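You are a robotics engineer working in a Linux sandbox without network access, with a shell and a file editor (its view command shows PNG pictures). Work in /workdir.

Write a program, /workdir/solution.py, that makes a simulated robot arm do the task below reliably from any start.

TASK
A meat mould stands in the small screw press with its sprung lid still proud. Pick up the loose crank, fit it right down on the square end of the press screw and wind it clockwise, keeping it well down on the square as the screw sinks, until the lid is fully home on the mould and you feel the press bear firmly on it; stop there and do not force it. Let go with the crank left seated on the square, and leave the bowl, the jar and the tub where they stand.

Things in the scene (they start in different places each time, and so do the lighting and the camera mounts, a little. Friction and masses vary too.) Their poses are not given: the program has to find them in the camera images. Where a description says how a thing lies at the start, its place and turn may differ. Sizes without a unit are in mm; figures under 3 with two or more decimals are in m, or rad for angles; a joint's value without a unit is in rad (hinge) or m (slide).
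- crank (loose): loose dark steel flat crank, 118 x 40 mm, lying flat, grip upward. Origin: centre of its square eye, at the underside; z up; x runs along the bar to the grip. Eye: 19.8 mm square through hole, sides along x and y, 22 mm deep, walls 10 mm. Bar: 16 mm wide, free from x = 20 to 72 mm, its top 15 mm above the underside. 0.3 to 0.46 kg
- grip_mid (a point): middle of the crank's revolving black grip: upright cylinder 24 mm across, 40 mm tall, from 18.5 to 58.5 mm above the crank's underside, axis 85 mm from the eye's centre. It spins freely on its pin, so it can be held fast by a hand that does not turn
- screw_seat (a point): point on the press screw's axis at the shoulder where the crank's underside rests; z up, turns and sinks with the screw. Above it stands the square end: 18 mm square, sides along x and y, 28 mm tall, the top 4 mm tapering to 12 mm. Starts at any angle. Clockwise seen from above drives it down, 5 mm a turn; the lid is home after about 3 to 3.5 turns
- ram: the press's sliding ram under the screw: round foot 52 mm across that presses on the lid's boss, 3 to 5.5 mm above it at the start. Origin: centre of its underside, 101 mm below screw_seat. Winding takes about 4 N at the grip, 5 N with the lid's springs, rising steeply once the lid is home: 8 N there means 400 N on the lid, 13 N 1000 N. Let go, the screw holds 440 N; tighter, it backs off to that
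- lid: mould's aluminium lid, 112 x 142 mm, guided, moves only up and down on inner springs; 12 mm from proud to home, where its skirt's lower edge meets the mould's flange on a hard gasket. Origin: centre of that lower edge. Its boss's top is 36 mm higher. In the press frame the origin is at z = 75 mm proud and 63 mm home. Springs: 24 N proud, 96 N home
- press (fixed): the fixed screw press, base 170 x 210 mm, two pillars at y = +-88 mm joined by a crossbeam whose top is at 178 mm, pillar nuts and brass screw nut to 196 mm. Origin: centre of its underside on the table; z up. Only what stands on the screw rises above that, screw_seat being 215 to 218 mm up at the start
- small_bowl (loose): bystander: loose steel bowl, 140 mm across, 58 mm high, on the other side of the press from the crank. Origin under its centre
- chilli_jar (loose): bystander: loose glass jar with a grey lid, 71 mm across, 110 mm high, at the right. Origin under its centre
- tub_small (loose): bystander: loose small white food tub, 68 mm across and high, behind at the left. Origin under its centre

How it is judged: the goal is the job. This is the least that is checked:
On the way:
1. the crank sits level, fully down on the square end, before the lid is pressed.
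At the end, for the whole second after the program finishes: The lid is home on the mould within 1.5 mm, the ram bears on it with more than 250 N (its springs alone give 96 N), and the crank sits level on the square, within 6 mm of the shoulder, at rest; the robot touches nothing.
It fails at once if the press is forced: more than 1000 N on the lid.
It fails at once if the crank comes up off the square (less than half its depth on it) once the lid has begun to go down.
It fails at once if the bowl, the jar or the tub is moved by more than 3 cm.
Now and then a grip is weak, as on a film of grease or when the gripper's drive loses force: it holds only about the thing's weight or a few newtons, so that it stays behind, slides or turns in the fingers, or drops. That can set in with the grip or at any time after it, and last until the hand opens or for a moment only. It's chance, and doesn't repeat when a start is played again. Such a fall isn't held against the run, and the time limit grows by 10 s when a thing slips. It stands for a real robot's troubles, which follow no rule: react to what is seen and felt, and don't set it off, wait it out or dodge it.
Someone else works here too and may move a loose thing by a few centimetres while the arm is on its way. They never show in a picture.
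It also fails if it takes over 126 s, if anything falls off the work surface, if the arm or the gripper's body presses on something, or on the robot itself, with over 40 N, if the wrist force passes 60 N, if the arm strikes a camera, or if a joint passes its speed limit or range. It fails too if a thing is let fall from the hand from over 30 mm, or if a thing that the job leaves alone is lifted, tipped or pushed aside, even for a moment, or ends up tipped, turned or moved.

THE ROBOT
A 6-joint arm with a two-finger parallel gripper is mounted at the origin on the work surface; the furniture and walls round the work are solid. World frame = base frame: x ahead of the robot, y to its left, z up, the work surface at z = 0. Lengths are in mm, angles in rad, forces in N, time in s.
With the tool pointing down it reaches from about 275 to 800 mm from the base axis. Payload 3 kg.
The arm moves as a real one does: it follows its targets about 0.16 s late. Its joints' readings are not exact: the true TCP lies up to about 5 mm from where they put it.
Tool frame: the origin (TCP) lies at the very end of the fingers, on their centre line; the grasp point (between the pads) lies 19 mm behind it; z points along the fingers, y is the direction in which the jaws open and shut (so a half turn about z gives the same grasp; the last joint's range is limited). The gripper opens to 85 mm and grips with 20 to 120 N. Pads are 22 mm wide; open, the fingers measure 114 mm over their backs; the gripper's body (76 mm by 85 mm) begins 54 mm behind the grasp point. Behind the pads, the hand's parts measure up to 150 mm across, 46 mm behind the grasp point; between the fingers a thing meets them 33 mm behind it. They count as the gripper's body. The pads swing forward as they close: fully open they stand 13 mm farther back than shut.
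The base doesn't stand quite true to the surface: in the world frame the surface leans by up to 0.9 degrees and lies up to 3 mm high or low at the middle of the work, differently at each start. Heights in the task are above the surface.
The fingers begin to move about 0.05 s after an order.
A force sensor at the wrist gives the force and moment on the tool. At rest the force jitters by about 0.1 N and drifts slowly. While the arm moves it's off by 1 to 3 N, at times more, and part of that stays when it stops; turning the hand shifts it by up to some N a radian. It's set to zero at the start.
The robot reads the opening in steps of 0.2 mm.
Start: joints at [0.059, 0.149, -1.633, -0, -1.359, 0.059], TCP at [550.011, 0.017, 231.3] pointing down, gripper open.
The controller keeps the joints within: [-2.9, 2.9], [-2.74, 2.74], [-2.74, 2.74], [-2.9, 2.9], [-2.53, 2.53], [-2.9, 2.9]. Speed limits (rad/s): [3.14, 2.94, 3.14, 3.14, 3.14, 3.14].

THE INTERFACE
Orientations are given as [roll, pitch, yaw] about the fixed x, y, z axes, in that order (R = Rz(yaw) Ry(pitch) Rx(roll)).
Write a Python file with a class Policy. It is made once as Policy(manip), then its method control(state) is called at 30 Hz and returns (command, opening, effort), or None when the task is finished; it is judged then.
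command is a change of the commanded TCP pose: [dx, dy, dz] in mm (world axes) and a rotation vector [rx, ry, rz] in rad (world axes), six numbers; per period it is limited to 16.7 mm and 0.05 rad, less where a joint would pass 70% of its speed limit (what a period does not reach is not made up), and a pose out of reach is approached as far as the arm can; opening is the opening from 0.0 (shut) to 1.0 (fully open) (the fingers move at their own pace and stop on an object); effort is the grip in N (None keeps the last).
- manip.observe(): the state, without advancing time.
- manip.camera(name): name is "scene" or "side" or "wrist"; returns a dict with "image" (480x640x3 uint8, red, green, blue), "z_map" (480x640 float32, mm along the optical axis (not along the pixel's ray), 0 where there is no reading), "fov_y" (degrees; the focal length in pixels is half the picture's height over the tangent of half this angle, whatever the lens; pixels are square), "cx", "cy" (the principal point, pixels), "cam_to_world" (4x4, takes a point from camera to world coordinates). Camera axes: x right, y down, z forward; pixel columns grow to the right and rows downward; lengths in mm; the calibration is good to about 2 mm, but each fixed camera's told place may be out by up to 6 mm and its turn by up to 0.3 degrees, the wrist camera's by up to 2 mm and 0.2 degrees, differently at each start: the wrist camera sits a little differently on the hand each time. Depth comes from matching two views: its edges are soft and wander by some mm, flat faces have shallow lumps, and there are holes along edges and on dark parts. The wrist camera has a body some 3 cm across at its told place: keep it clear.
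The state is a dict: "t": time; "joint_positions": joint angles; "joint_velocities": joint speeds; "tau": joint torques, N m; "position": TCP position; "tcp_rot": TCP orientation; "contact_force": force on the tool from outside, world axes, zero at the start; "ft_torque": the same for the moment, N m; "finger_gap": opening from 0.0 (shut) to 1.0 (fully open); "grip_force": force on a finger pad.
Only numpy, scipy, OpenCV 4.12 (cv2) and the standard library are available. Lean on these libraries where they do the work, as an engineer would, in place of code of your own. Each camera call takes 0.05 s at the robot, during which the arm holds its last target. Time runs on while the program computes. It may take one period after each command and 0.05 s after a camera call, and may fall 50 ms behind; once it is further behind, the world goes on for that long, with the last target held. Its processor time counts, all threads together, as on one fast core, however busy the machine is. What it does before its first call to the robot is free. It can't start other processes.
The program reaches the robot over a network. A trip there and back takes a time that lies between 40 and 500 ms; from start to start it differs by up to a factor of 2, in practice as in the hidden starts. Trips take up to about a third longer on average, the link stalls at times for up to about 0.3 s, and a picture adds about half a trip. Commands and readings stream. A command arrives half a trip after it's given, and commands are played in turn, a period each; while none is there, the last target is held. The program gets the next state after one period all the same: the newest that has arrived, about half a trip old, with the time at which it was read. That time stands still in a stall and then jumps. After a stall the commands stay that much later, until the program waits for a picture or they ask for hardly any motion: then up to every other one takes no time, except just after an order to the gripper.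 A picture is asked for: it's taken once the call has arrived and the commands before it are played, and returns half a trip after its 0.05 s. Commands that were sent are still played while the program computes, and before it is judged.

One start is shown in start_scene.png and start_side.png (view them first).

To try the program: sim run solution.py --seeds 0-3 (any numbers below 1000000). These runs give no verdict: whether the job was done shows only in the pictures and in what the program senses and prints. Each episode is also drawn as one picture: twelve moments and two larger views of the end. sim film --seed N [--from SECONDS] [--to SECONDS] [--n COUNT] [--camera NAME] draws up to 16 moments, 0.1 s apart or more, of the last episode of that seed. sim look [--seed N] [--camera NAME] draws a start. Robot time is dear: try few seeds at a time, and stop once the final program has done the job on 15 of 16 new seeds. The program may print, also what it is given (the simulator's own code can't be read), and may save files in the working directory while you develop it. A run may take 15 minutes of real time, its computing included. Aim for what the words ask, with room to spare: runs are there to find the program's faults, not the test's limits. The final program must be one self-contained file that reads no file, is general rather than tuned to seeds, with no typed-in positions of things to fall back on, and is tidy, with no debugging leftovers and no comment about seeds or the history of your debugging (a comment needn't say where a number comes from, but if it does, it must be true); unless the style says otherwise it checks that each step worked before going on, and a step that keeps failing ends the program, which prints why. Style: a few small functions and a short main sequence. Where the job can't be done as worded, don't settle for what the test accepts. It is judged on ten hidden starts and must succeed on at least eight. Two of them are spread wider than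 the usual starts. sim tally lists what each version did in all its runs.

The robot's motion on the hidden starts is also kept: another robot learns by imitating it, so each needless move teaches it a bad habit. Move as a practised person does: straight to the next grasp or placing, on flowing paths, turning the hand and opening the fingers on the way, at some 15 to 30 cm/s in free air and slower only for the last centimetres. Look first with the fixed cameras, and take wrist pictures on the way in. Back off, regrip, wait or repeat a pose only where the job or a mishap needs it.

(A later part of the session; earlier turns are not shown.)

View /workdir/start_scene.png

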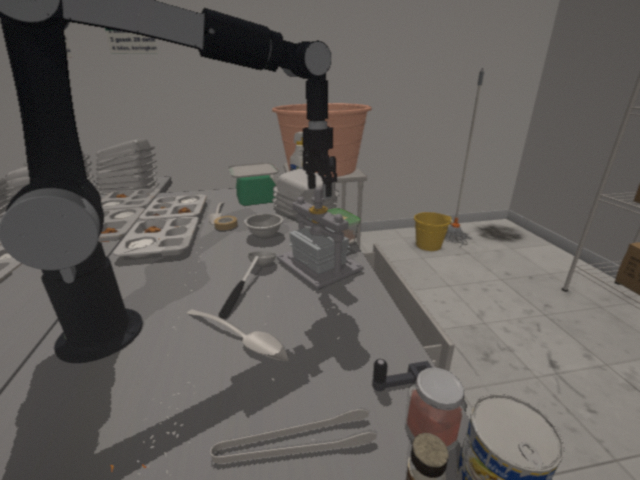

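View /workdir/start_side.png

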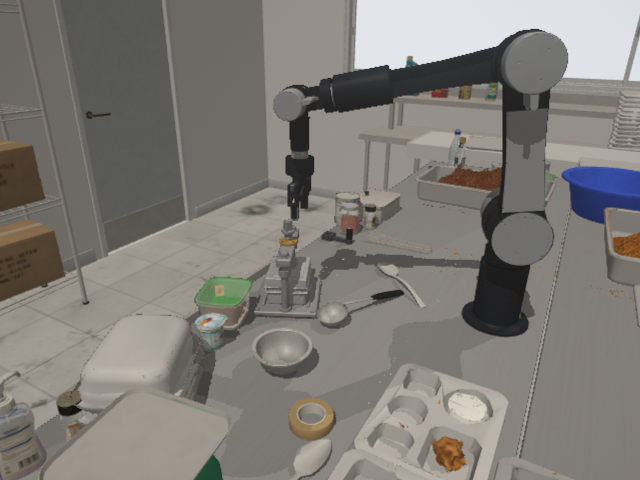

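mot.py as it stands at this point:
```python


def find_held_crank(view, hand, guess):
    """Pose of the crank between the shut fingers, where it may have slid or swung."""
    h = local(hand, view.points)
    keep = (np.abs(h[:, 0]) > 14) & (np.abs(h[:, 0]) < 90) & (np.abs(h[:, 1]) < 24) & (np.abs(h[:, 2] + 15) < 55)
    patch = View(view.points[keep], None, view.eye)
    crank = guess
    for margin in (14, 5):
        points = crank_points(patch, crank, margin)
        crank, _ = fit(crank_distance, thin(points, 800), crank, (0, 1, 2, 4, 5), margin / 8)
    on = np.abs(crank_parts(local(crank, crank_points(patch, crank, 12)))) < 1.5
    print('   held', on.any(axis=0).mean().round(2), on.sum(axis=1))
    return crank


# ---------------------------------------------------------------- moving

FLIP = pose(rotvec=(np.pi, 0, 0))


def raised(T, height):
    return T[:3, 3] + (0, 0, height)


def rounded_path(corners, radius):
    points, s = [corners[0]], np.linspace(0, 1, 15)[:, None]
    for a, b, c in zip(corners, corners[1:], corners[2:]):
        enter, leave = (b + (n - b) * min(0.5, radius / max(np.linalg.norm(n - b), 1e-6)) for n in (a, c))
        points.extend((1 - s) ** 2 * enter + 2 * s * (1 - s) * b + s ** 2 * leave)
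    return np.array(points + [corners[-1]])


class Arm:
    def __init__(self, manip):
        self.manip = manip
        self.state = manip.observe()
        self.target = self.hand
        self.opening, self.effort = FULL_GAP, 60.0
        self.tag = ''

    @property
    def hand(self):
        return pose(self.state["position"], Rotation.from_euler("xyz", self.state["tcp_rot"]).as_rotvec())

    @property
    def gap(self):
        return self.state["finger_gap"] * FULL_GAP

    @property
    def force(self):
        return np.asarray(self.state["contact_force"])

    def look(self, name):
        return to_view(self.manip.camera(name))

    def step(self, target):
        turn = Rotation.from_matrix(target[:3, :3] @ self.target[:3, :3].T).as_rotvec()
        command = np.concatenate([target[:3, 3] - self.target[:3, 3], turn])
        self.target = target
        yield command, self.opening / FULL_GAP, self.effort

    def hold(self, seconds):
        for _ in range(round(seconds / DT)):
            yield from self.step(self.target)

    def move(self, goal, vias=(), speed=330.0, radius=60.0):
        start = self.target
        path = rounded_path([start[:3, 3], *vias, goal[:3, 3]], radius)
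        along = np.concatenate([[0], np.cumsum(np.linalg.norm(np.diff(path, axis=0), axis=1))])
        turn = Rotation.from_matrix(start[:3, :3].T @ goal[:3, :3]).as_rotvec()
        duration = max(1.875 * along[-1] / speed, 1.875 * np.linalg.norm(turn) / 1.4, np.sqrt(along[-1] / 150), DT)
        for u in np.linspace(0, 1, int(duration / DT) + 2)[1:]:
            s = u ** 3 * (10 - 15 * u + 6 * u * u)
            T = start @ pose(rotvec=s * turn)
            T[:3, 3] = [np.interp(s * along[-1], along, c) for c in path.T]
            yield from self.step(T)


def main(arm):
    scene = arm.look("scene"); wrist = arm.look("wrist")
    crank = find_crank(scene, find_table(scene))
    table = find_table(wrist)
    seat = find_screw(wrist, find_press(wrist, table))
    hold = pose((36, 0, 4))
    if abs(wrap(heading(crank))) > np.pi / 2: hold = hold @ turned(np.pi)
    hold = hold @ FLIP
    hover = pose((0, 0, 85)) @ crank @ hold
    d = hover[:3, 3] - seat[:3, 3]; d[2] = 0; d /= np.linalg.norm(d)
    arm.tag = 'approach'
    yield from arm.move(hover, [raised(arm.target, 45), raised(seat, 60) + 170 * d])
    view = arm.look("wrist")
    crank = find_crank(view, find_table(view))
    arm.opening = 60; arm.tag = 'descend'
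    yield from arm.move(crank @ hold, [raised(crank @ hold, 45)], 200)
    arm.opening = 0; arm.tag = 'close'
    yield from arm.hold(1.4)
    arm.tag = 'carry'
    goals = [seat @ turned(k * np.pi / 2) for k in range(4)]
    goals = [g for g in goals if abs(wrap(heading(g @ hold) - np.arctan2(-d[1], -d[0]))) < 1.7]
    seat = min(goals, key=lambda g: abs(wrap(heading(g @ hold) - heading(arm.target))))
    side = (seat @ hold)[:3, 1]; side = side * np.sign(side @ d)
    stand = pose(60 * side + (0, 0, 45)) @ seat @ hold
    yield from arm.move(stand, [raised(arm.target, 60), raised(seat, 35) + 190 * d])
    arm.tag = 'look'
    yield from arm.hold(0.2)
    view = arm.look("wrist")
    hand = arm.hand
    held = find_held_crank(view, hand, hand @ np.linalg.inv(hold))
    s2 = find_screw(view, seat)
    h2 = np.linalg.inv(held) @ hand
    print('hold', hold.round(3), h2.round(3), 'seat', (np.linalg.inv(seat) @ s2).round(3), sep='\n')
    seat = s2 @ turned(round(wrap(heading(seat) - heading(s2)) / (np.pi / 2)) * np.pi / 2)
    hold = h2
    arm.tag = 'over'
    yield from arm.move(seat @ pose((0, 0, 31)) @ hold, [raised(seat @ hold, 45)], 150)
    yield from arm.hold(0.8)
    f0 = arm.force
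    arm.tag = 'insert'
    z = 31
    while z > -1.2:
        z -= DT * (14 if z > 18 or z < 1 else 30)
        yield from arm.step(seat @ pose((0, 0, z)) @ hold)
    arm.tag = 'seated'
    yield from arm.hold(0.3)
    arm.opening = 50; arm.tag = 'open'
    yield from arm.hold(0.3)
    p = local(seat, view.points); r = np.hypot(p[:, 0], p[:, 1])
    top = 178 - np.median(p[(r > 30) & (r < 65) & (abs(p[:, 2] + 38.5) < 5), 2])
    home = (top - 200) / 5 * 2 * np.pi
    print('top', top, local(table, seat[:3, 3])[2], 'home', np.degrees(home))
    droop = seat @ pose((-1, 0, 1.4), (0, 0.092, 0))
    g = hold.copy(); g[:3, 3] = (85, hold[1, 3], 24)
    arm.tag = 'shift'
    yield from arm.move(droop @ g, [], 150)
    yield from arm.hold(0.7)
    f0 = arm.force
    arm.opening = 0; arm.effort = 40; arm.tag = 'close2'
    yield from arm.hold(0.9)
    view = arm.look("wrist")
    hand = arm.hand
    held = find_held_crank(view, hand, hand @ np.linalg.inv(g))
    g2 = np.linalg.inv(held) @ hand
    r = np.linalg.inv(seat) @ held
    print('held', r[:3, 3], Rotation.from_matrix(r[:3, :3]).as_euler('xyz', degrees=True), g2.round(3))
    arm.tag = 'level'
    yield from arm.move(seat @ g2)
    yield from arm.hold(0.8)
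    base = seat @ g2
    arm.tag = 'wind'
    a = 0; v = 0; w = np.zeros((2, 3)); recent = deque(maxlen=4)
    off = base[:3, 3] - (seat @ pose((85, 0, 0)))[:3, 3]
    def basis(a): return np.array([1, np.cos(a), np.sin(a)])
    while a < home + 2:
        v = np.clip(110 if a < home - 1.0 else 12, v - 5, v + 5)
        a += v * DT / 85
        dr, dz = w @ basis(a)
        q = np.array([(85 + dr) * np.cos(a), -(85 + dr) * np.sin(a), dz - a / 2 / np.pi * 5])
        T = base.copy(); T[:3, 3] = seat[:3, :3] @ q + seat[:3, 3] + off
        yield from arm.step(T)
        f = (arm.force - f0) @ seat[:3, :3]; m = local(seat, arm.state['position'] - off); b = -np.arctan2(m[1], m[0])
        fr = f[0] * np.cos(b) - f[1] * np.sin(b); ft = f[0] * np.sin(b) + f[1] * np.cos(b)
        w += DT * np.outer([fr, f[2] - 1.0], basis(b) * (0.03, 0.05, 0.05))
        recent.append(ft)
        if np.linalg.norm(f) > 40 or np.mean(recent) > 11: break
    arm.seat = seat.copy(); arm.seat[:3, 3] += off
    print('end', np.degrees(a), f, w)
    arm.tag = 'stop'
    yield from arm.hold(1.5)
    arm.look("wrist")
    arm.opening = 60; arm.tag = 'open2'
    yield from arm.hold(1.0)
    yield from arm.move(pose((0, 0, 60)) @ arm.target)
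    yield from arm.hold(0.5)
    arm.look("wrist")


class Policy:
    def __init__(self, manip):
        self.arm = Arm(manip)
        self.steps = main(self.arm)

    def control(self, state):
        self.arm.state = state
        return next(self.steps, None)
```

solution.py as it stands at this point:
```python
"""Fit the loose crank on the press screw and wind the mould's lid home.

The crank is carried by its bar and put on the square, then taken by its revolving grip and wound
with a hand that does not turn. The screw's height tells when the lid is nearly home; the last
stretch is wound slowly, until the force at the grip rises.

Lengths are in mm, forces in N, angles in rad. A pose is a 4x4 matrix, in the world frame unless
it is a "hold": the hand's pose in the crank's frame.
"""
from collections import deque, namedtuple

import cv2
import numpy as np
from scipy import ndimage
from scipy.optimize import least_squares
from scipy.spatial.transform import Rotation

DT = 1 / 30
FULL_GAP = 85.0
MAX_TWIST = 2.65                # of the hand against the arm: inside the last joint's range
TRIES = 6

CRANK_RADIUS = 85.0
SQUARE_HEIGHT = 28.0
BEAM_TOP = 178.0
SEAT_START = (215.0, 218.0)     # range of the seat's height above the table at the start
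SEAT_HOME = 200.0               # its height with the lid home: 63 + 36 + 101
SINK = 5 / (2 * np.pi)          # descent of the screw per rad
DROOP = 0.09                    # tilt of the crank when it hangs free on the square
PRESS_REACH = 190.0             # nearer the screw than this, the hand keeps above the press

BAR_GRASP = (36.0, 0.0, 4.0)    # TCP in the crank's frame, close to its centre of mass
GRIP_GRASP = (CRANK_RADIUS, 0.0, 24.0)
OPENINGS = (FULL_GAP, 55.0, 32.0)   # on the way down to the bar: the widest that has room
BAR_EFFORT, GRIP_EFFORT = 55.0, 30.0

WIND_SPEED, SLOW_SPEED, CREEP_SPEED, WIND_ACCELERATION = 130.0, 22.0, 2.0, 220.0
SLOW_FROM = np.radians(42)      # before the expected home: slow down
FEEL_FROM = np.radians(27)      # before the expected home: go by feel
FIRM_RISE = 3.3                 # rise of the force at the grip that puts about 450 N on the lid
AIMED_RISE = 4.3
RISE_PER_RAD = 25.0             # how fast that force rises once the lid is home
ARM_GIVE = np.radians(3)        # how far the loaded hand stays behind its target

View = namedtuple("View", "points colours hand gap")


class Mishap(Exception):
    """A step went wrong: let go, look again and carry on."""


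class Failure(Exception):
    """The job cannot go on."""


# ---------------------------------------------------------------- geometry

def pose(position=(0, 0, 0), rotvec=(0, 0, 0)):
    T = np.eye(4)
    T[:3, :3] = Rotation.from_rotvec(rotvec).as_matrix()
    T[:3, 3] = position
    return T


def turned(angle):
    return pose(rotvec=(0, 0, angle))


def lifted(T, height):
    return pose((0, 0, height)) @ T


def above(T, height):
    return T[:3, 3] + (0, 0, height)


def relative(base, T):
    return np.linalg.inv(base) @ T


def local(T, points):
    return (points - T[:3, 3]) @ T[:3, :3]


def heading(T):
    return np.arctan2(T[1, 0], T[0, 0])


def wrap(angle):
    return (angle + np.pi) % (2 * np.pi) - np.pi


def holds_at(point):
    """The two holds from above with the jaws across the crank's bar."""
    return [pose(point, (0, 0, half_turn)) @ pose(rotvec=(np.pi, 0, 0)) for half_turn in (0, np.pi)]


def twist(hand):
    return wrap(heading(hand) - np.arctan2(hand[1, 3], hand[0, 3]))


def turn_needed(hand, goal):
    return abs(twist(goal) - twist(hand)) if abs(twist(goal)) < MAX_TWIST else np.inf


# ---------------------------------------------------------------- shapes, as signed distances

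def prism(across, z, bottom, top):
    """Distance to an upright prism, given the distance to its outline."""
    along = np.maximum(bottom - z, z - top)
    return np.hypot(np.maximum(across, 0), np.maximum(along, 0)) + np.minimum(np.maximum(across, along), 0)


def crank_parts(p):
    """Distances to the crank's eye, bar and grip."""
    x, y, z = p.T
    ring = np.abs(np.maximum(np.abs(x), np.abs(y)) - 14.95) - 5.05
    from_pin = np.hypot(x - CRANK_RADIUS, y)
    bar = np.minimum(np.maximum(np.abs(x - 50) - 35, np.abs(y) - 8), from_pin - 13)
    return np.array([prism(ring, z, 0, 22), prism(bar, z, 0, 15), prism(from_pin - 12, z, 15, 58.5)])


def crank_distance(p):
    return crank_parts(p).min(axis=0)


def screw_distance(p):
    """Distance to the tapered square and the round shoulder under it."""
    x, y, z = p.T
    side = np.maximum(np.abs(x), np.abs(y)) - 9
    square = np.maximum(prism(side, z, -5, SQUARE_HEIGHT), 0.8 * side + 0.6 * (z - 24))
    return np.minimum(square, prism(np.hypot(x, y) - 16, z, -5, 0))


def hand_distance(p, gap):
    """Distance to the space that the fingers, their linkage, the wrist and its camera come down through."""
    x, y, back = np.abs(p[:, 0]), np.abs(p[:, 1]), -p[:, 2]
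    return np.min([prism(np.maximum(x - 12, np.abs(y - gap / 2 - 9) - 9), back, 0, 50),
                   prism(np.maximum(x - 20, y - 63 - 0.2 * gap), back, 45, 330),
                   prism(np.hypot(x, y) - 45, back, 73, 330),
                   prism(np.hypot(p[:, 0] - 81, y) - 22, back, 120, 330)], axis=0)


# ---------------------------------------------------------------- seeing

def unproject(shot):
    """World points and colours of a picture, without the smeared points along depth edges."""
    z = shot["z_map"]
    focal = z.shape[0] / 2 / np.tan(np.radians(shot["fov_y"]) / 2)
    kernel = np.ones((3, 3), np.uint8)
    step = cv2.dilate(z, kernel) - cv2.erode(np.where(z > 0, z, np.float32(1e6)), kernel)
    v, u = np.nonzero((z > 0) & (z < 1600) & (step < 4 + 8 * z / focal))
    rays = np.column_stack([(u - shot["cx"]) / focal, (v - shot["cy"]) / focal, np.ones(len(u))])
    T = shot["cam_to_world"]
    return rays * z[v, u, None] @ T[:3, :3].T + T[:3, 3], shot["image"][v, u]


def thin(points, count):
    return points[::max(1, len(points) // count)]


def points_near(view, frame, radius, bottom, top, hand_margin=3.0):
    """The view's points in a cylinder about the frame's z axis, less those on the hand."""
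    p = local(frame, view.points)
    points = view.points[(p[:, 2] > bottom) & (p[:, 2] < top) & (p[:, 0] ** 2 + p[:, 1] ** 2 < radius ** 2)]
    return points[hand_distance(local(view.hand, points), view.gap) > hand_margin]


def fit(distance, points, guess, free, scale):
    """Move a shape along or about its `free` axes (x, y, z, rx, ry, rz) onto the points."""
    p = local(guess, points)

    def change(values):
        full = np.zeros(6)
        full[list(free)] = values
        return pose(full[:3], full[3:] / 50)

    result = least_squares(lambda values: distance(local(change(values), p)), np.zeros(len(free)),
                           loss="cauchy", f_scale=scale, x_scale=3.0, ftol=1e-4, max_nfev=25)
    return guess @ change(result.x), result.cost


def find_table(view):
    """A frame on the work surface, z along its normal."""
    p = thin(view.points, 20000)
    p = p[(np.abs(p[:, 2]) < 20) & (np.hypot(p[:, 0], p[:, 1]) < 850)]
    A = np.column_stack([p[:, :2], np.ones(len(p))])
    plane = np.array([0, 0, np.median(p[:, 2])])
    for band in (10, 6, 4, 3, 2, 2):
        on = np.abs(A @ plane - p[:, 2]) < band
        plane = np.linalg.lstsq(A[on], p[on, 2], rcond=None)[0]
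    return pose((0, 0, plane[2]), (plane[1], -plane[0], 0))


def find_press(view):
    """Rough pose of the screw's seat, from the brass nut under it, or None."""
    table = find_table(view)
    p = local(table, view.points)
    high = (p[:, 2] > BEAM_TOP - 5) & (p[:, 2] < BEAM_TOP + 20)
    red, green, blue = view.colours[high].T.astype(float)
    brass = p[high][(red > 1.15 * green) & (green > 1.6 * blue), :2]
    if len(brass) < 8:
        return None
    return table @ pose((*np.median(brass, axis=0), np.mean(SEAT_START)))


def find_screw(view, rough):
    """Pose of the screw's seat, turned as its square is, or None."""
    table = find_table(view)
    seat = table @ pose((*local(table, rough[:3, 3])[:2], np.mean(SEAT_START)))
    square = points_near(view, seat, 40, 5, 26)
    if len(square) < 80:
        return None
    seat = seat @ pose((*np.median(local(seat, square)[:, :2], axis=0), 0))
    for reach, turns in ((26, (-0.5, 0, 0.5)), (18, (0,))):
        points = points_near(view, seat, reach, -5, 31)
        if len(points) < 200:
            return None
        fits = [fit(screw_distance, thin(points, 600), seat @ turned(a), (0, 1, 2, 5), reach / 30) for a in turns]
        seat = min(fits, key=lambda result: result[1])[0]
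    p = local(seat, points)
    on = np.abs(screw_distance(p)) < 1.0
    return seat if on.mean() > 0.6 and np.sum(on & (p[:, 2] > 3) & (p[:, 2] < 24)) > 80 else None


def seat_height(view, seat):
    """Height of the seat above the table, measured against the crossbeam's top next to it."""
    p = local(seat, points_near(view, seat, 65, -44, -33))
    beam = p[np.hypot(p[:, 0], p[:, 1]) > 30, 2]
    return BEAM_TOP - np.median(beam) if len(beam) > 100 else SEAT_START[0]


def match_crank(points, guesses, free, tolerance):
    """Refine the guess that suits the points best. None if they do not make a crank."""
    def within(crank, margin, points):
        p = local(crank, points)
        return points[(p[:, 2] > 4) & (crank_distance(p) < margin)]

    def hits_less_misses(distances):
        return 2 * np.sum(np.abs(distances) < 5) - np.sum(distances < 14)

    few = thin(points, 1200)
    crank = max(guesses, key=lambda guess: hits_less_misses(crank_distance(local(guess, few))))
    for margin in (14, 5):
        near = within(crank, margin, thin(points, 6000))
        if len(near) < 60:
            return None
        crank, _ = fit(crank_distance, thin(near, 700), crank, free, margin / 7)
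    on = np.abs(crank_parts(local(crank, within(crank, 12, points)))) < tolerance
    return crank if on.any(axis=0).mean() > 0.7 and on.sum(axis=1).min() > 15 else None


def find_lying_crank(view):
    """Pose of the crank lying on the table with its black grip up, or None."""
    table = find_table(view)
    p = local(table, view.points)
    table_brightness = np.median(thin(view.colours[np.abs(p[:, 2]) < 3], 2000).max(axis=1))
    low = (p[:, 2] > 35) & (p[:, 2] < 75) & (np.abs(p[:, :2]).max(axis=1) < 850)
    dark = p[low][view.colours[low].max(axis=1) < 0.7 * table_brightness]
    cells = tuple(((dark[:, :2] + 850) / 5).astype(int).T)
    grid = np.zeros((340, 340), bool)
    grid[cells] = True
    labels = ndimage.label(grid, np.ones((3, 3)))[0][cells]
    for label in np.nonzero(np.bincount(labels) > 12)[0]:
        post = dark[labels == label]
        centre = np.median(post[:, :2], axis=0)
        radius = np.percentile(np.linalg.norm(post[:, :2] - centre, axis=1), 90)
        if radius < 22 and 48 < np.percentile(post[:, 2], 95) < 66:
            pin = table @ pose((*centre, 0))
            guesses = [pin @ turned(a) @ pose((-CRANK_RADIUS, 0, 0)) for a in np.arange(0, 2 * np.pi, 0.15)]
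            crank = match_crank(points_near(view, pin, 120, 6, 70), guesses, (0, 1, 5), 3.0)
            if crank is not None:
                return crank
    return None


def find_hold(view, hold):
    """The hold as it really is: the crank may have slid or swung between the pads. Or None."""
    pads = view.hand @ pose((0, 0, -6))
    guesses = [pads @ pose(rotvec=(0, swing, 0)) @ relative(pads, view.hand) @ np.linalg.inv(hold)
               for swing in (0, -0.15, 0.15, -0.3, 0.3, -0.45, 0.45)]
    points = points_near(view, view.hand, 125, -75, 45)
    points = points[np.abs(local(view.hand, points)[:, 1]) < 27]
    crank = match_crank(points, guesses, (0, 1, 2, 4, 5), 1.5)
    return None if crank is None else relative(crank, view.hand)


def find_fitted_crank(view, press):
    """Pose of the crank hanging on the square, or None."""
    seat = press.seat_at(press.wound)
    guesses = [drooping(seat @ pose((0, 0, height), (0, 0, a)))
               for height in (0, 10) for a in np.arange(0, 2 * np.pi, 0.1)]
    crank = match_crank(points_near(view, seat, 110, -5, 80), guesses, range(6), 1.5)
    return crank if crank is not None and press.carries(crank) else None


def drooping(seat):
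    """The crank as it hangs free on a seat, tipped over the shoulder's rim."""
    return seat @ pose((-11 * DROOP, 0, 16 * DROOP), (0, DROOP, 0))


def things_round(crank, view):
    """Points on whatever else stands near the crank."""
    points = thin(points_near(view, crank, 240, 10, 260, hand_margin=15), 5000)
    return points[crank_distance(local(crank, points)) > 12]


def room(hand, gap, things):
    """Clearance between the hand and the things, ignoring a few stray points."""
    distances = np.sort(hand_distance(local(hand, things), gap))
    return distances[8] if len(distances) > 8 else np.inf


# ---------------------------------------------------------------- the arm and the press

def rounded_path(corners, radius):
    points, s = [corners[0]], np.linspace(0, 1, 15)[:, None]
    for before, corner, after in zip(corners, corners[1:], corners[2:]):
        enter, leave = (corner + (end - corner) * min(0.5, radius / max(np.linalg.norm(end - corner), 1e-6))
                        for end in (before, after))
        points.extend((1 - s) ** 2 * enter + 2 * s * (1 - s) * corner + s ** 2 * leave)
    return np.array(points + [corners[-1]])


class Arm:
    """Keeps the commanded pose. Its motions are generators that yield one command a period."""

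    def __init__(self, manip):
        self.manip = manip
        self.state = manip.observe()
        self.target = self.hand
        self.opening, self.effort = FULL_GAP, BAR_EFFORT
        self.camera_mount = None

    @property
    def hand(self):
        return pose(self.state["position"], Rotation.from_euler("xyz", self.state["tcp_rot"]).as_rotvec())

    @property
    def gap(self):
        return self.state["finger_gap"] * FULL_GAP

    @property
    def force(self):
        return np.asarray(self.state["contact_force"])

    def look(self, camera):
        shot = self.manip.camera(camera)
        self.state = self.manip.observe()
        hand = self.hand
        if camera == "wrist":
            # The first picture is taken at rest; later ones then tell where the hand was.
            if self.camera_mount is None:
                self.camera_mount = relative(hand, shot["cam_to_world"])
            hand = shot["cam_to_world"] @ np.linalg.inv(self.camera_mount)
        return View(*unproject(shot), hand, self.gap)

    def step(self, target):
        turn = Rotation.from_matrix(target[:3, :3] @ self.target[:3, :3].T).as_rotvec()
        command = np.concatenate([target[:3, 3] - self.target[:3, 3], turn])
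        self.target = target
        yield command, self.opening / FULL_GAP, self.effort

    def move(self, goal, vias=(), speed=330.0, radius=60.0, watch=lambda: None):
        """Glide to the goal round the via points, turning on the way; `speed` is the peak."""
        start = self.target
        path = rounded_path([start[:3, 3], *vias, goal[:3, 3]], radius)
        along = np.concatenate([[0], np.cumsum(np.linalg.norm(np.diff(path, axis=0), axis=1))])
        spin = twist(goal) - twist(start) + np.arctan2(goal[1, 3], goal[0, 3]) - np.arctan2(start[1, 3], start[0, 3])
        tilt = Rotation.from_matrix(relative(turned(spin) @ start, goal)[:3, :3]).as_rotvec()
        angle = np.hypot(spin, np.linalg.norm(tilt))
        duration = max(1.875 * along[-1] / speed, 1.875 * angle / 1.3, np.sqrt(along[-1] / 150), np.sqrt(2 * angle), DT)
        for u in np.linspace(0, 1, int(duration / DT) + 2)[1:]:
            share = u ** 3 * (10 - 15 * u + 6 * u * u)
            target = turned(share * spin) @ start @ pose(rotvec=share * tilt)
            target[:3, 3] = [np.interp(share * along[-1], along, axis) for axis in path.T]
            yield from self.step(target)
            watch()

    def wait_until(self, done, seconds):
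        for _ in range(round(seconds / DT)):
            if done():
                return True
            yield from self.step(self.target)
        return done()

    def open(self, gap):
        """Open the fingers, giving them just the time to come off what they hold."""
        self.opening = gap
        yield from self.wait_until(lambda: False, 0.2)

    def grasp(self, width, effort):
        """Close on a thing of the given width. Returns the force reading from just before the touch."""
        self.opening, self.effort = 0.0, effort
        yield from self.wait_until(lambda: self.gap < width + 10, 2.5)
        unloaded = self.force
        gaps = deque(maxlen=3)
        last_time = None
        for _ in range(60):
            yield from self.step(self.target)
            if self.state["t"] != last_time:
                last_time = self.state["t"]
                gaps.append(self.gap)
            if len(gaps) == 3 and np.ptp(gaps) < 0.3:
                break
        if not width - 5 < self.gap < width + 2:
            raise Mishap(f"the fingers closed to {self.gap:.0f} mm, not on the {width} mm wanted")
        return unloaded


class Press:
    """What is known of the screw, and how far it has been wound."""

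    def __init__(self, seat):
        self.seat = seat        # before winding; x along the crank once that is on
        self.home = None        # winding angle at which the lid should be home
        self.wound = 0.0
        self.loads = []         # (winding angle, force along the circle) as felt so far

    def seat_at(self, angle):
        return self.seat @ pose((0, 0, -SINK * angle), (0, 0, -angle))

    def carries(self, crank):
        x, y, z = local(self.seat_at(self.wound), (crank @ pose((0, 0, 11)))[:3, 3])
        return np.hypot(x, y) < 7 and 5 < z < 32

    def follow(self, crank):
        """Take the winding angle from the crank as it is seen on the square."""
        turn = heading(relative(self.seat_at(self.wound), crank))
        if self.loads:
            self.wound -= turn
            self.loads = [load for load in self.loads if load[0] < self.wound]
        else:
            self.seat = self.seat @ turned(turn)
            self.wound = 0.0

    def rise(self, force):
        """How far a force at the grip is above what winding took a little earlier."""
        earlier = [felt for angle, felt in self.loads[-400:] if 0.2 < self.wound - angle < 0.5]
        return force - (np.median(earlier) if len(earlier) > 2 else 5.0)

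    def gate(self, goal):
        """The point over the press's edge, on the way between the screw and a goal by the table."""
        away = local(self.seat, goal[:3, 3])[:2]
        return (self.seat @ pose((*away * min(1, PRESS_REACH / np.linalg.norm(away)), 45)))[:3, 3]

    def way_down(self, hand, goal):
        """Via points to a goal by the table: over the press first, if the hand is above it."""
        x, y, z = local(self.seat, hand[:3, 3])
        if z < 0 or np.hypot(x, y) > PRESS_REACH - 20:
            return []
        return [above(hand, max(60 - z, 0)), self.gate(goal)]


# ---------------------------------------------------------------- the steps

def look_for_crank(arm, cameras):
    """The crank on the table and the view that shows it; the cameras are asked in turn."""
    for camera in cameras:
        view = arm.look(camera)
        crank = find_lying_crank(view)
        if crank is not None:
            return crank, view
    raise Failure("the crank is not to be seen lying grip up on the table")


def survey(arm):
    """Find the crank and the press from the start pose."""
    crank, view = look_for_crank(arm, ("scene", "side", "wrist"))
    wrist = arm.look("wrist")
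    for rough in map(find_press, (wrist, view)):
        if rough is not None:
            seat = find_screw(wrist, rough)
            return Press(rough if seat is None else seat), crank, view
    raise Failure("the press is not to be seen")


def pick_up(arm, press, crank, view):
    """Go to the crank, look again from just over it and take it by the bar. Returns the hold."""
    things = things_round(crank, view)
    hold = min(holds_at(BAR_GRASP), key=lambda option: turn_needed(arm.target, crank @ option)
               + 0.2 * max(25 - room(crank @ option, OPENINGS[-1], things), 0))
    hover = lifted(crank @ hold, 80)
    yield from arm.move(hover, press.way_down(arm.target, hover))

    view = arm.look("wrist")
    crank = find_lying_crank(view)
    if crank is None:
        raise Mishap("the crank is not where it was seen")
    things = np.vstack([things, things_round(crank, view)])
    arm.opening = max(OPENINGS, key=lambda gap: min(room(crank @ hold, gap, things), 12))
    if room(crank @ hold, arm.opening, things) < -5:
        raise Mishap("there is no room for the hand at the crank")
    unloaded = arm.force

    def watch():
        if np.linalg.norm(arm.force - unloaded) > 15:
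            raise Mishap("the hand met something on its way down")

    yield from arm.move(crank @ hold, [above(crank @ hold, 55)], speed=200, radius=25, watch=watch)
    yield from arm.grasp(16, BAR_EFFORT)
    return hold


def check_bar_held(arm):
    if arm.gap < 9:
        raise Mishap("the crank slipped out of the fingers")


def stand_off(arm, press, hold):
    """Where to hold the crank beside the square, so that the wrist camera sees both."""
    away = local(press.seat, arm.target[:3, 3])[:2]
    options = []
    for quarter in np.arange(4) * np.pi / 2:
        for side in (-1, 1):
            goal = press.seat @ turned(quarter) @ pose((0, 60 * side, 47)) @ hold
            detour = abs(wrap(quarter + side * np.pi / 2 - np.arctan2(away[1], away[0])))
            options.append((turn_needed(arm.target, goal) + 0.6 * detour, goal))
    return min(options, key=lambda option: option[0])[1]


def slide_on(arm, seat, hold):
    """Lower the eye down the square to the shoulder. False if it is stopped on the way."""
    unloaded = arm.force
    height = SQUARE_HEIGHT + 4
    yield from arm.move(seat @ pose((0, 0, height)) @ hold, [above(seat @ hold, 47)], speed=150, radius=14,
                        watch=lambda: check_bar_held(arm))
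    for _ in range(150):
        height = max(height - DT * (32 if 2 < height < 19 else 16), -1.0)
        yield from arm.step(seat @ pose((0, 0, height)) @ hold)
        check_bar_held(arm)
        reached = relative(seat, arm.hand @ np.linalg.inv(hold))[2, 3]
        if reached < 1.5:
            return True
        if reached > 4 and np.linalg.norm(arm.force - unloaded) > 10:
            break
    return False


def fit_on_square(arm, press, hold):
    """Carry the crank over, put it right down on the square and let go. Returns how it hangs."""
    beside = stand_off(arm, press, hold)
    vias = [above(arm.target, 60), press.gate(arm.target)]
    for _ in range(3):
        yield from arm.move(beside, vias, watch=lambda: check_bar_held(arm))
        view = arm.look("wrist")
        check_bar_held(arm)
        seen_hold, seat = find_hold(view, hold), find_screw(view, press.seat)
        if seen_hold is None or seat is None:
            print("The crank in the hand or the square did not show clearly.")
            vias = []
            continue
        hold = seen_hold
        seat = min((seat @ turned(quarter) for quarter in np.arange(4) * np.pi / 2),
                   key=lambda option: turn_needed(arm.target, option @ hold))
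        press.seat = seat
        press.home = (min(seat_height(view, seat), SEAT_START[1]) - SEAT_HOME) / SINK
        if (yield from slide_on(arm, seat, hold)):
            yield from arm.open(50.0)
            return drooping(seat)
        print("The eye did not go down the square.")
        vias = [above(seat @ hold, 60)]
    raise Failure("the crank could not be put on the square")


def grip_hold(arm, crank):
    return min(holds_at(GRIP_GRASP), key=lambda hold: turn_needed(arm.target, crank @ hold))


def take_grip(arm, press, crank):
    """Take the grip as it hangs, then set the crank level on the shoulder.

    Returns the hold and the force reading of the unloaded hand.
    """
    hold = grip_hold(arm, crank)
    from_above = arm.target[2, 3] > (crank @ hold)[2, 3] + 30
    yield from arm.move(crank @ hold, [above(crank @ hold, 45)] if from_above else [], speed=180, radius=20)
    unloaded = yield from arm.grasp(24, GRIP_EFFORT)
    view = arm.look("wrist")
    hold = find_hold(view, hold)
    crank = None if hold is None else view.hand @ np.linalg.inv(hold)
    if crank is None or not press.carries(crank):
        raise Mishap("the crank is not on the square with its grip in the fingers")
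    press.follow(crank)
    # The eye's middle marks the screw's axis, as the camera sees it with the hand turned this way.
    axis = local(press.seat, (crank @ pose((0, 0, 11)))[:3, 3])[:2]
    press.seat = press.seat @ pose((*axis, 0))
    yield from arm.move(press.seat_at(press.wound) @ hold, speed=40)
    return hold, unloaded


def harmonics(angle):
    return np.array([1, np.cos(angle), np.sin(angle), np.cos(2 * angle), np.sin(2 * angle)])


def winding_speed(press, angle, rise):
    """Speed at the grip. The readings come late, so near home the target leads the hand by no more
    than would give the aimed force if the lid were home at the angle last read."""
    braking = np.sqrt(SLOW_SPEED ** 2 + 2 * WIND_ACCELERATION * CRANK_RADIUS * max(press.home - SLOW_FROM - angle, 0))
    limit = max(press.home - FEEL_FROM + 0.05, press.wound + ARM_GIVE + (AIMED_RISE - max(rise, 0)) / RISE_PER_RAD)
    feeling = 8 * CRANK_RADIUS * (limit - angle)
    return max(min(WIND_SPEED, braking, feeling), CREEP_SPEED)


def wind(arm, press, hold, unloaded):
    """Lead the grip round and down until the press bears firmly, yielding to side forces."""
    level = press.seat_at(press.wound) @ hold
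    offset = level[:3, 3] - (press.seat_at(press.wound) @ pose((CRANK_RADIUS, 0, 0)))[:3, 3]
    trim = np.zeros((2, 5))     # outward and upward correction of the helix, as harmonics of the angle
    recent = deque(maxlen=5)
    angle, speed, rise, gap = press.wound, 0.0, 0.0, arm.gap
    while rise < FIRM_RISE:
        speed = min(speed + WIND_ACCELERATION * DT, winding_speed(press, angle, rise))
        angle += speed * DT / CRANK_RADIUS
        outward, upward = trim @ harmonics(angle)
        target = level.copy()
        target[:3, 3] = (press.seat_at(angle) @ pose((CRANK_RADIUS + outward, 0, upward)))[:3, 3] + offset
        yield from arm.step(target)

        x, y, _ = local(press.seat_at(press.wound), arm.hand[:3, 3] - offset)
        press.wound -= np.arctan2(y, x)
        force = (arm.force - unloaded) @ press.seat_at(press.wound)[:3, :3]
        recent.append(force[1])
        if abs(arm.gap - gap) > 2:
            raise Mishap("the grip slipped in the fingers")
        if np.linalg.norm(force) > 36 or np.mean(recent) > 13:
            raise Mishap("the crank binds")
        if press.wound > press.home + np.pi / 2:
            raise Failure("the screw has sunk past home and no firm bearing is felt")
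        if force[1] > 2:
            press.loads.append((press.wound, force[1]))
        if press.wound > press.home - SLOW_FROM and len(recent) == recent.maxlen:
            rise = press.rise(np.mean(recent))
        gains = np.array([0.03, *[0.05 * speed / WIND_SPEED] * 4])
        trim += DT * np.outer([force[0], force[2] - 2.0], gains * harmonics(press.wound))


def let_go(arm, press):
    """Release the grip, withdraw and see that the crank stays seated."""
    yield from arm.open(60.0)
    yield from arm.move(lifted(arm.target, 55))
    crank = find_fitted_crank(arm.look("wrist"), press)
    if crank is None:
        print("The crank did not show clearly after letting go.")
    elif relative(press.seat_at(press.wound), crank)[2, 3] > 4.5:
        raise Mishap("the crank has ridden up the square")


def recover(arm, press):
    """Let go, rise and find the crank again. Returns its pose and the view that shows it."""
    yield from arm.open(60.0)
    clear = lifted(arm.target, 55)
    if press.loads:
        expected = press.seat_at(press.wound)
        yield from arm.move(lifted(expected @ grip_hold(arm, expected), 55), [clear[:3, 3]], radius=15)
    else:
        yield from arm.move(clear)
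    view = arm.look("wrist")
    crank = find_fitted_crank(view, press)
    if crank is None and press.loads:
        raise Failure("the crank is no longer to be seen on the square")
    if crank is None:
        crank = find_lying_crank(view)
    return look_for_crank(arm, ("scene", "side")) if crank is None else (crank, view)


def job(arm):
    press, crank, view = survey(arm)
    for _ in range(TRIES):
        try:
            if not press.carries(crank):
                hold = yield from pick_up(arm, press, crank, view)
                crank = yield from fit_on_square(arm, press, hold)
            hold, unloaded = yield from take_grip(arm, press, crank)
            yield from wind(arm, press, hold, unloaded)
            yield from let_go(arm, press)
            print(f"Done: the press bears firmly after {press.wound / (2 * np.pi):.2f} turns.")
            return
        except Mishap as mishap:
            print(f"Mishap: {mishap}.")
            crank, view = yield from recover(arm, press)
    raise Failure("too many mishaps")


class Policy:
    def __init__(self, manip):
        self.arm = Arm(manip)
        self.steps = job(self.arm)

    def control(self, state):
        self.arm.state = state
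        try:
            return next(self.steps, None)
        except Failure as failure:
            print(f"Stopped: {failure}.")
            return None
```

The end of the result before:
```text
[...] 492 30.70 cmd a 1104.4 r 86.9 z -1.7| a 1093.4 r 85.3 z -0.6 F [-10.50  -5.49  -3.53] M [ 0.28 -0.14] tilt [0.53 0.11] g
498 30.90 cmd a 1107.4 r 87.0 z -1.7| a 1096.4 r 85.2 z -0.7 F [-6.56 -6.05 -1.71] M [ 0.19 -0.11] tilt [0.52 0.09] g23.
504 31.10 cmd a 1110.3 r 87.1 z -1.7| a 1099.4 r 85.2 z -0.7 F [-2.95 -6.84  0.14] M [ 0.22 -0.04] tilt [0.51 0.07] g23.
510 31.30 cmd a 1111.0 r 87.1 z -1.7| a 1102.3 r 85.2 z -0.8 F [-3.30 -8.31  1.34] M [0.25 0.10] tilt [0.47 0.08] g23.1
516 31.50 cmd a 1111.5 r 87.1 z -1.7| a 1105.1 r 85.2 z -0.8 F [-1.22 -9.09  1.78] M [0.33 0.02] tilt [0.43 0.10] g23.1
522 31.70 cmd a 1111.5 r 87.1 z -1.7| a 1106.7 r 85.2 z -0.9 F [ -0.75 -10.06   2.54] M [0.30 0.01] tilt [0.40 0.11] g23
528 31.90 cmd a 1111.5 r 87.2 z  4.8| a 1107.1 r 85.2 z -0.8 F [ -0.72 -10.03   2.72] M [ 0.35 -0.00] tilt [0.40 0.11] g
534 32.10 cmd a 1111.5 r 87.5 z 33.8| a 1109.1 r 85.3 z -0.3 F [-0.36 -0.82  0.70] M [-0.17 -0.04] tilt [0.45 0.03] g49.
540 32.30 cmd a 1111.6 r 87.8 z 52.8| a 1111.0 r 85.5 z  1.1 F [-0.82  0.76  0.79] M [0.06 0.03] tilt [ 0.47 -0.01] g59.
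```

```bash
cd /workdir; python3 - <<'E'
s=open('solution.py').read()
def rep(a,b):
    global s
    assert s.count(a)==1,(s.count(a),a); s=s.replace(a,b)
rep("np.array([1, np.cos(angle), np.sin(angle), np.cos(2 * angle), np.sin(2 * angle)])","np.array([1, np.cos(angle), np.sin(angle)])")
rep("np.zeros((2, 5))","np.zeros((2, 3))")
rep("np.array([0.03, *[0.05 * speed / WIND_SPEED] * 4])","np.array([0.02, 0.04 * speed / WIND_SPEED, 0.04 * speed / WIND_SPEED])")
rep("np.linalg.norm(force) > 36","np.linalg.norm(force) > 42")
rep("55.0, 30.0","55.0, 36.0")
open('solution.py','w').write(s)
E
cat solution.py dbg.py > exp.py; sim run exp.py --seeds 3-4,6-9 || sim run exp.py --seeds 3-4
```

```text
seed 3: ran (32.94 s, 0.3 s of it while the program computed)
  peaks (forces smoothed over 0.04 s; joint_speed as a share of its limit): {'wrist_N': 24.76, 'joint_speed': 0.3}; upsets: ['crank was moved 25 mm at 2.4 s']
  printed:
      lying (array([ 570.22, -265.1 ,   -4.61]), array([   0.94,    0.27, -100.27]))
      screw (array([521.36, -34.6 , 212.67]), array([  0.23,  -0.23, -11.26])) 216.26
      lying (array([ 555.27, -246.37,   -4.74]), array([   0.38,    0.52, -101.19]))
      hold (array([35.87,  0.82,  5.08]), array([-180.  ,    0.21,   -0.04]))
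      screw (array([520.93, -33.3 , 212.57]), array([  0.35,  -0.4 , -11.95])) 216.22
      hold (array([84.57,  0.75, 20.97]), array([-180.  ,    0.86,    0.93]))
      firm at 7.8 deg past predicted; base 5.6
      fitted (array([-0.8 , -0.7 ,  1.59]), array([0.48, 5.14, 5.87]))
    Done: the press bears firmly after 3.27 turns.
    saved run 6
seed 4: ran (32.54 s, 0.41 s of it while the program computed)
  peaks (forces smoothed over 0.04 s; joint_speed as a share of its limit): {'wrist_N': 23.35, 'joint_speed': 0.35}
  printed:
      lying (array([ 552.96, -245.61,    4.79]), array([ 0.32,  0.57, 43.13]))
      screw (array([578.22,  -0.27, 214.34]), array([ 0.1 ,  1.11, 18.73])) 215.55
      lying (array([ 562.66, -243.1 ,   -0.28]), array([ 0.56,  0.97, 39.07]))
      hold (array([36.25,  0.65,  5.8 ]), array([180.  ,   0.27,  -0.65]))
      screw (array([578.46,  -0.26, 214.64]), array([ 0.11,  1.12, 19.09])) 215.56
      hold (array([84.29,  0.62, 21.41]), array([-180.  ,    1.01,    0.35]))
      firm at 18.6 deg past predicted; base 5.3
      fitted (array([-1.26, -1.82,  1.49]), array([0.58, 5.17, 8.31]))
    Done: the press bears firmly after 3.16 turns.
    saved run 5
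seed 6: ran (35.39 s, 0.44 s of it while the program computed)
  peaks (forces smoothed over 0.04 s; joint_speed as a share of its limit): {'wrist_N': 20.2, 'joint_speed': 0.27}
  printed:
      lying None
      lying (array([451.61, 412.88,   4.39]), array([ -0.02,   0.49, -28.96]))
      screw (array([553.83, -22.01, 215.97]), array([-0.01,  1.2 , -2.91])) 215.28
      lying (array([450.73, 408.38,   2.48]), array([ -0.57,   0.77, -28.98]))
      hold (array([36.28,  1.56,  4.79]), array([180.  ,   0.09,   0.84]))
      screw (array([553.02, -20.44, 215.98]), array([ 0.14,  1.03, -1.55])) 215.32
      hold (array([84.95,  1.22, 23.23]), array([180.  ,   0.65,   1.03]))
      firm at 2.2 deg past predicted; base 6.2
      fitted (array([-1.17, -0.18,  1.29]), array([0.04, 4.81, 5.78]))
    Done: the press bears firmly after 3.07 turns.
    saved run 7
seed 7: ran (35.6 s, 0.31 s of it while the program computed)
  peaks (forces smoothed over 0.04 s; joint_speed as a share of its limit): {'wrist_N': 38.42, 'joint_speed': 0.26}
  printed:
      lying (array([ 547.7 , -144.23,   -1.34]), array([  0.66,   0.55, -61.02]))
      screw (array([555.74,  43.06, 217.99]), array([ 0.5 ,  0.27, -2.75])) 216.32
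      lying (array([ 548.23, -146.93,   -0.35]), array([  0.24,   0.83, -60.25]))
      hold (array([35.55,  0.88,  4.9 ]), array([180.  ,   0.18,   1.02]))
      screw (array([555.46,  42.75, 218.22]), array([ 0.54,  0.26, -1.35])) 216.22
      hold (array([84.06,  0.21, 20.22]), array([-180.  ,    1.53,    0.41]))
      firm at 33.8 deg past predicted; base 5.6
      fitted (array([-0.39, -1.88,  1.37]), array([-0.11,  5.14,  8.27]))
    Done: the press bears firmly after 3.34 turns.
    saved run 8
seed 8: ran (33.71 s, 0.38 s of it while the program computed)
  peaks (forces smoothed over 0.04 s; joint_speed as a share of its limit): {'wrist_N': 28.13, 'joint_speed': 0.23}; upsets: ['crank was moved 16 mm at 3.1 s']
  printed:
      lying None
      lying (array([535.44, 294.88,   1.97]), array([ 0.06,  0.46, 35.22]))
      screw (array([540.24,  56.75, 215.39]), array([ 0.69,  0.6 , 69.84])) 217.15
      lying (array([551.52, 306.6 ,  -2.35]), array([ 0.01,  0.85, 40.82]))
      room 85.0 2 41
      room 55.0 4 41
      room 32.0 7 41
      room 32.0 7 41
      hold (array([37.16,  0.47,  6.6 ]), array([180.  ,   0.1 ,   0.66]))
      screw (array([539.93,  57.45, 216.07]), array([ -0.66,   0.67, -21.68])) 217.18
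      hold (array([84.14, -0.16, 22.47]), array([180.  ,   1.08,   0.07]))
      firm at 8.3 deg past predicted; base 5.8
      fitted (array([-0.  , -0.41,  0.95]), array([-0.56,  5.07,  8.01]))
    Done: the press bears firmly after 3.46 turns.
    saved run 10
seed 9: ran (32.67 s, 0.36 s of it while the program computed)
  peaks (forces smoothed over 0.04 s; joint_speed as a share of its limit): {'wrist_N': 28.69, 'joint_speed': 0.31}; upsets: ['crank was moved 22 mm at 3.0 s']
  printed:
      lying (array([582.68, 271.03,   2.14]), array([  0.47,  -0.14, 113.18]))
      screw (array([573.82, -27.59, 212.12]), array([ 0.33,  1.05, 44.03])) 215.69
      lying (array([572.07, 263.  ,  -5.53]), array([  1.06,   0.04, 119.3 ]))
      room 85.0 25 119
      room 85.0 25 119
      hold (array([35.77,  1.75,  4.95]), array([180.  ,   0.1 ,   0.19]))
      screw (array([575.11, -25.66, 212.15]), array([ 0.43,  1.04, 43.8 ])) 215.64
      hold (array([84.74,  1.33, 23.95]), array([180.  ,   0.2 ,   1.19]))
      firm at 6.7 deg past predicted; base 6.0
      fitted (array([-0.51, -1.92,  1.52]), array([0.02, 5.11, 7.13]))
    Done: the press bears firmly after 3.15 turns.
    saved run 9
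seed 3 drawn, picture: /workdir/pics/film_16_3.png
seed 4 drawn, picture: /workdir/pics/film_16_4.png
seed 6 drawn, picture: /workdir/pics/film_16_6.png
seed 7 drawn, picture: /workdir/pics/film_16_7.png
seed 8 drawn, picture: /workdir/pics/film_16_8.png
seed 9 drawn, picture: /workdir/pics/film_16_9.png
6 run
```

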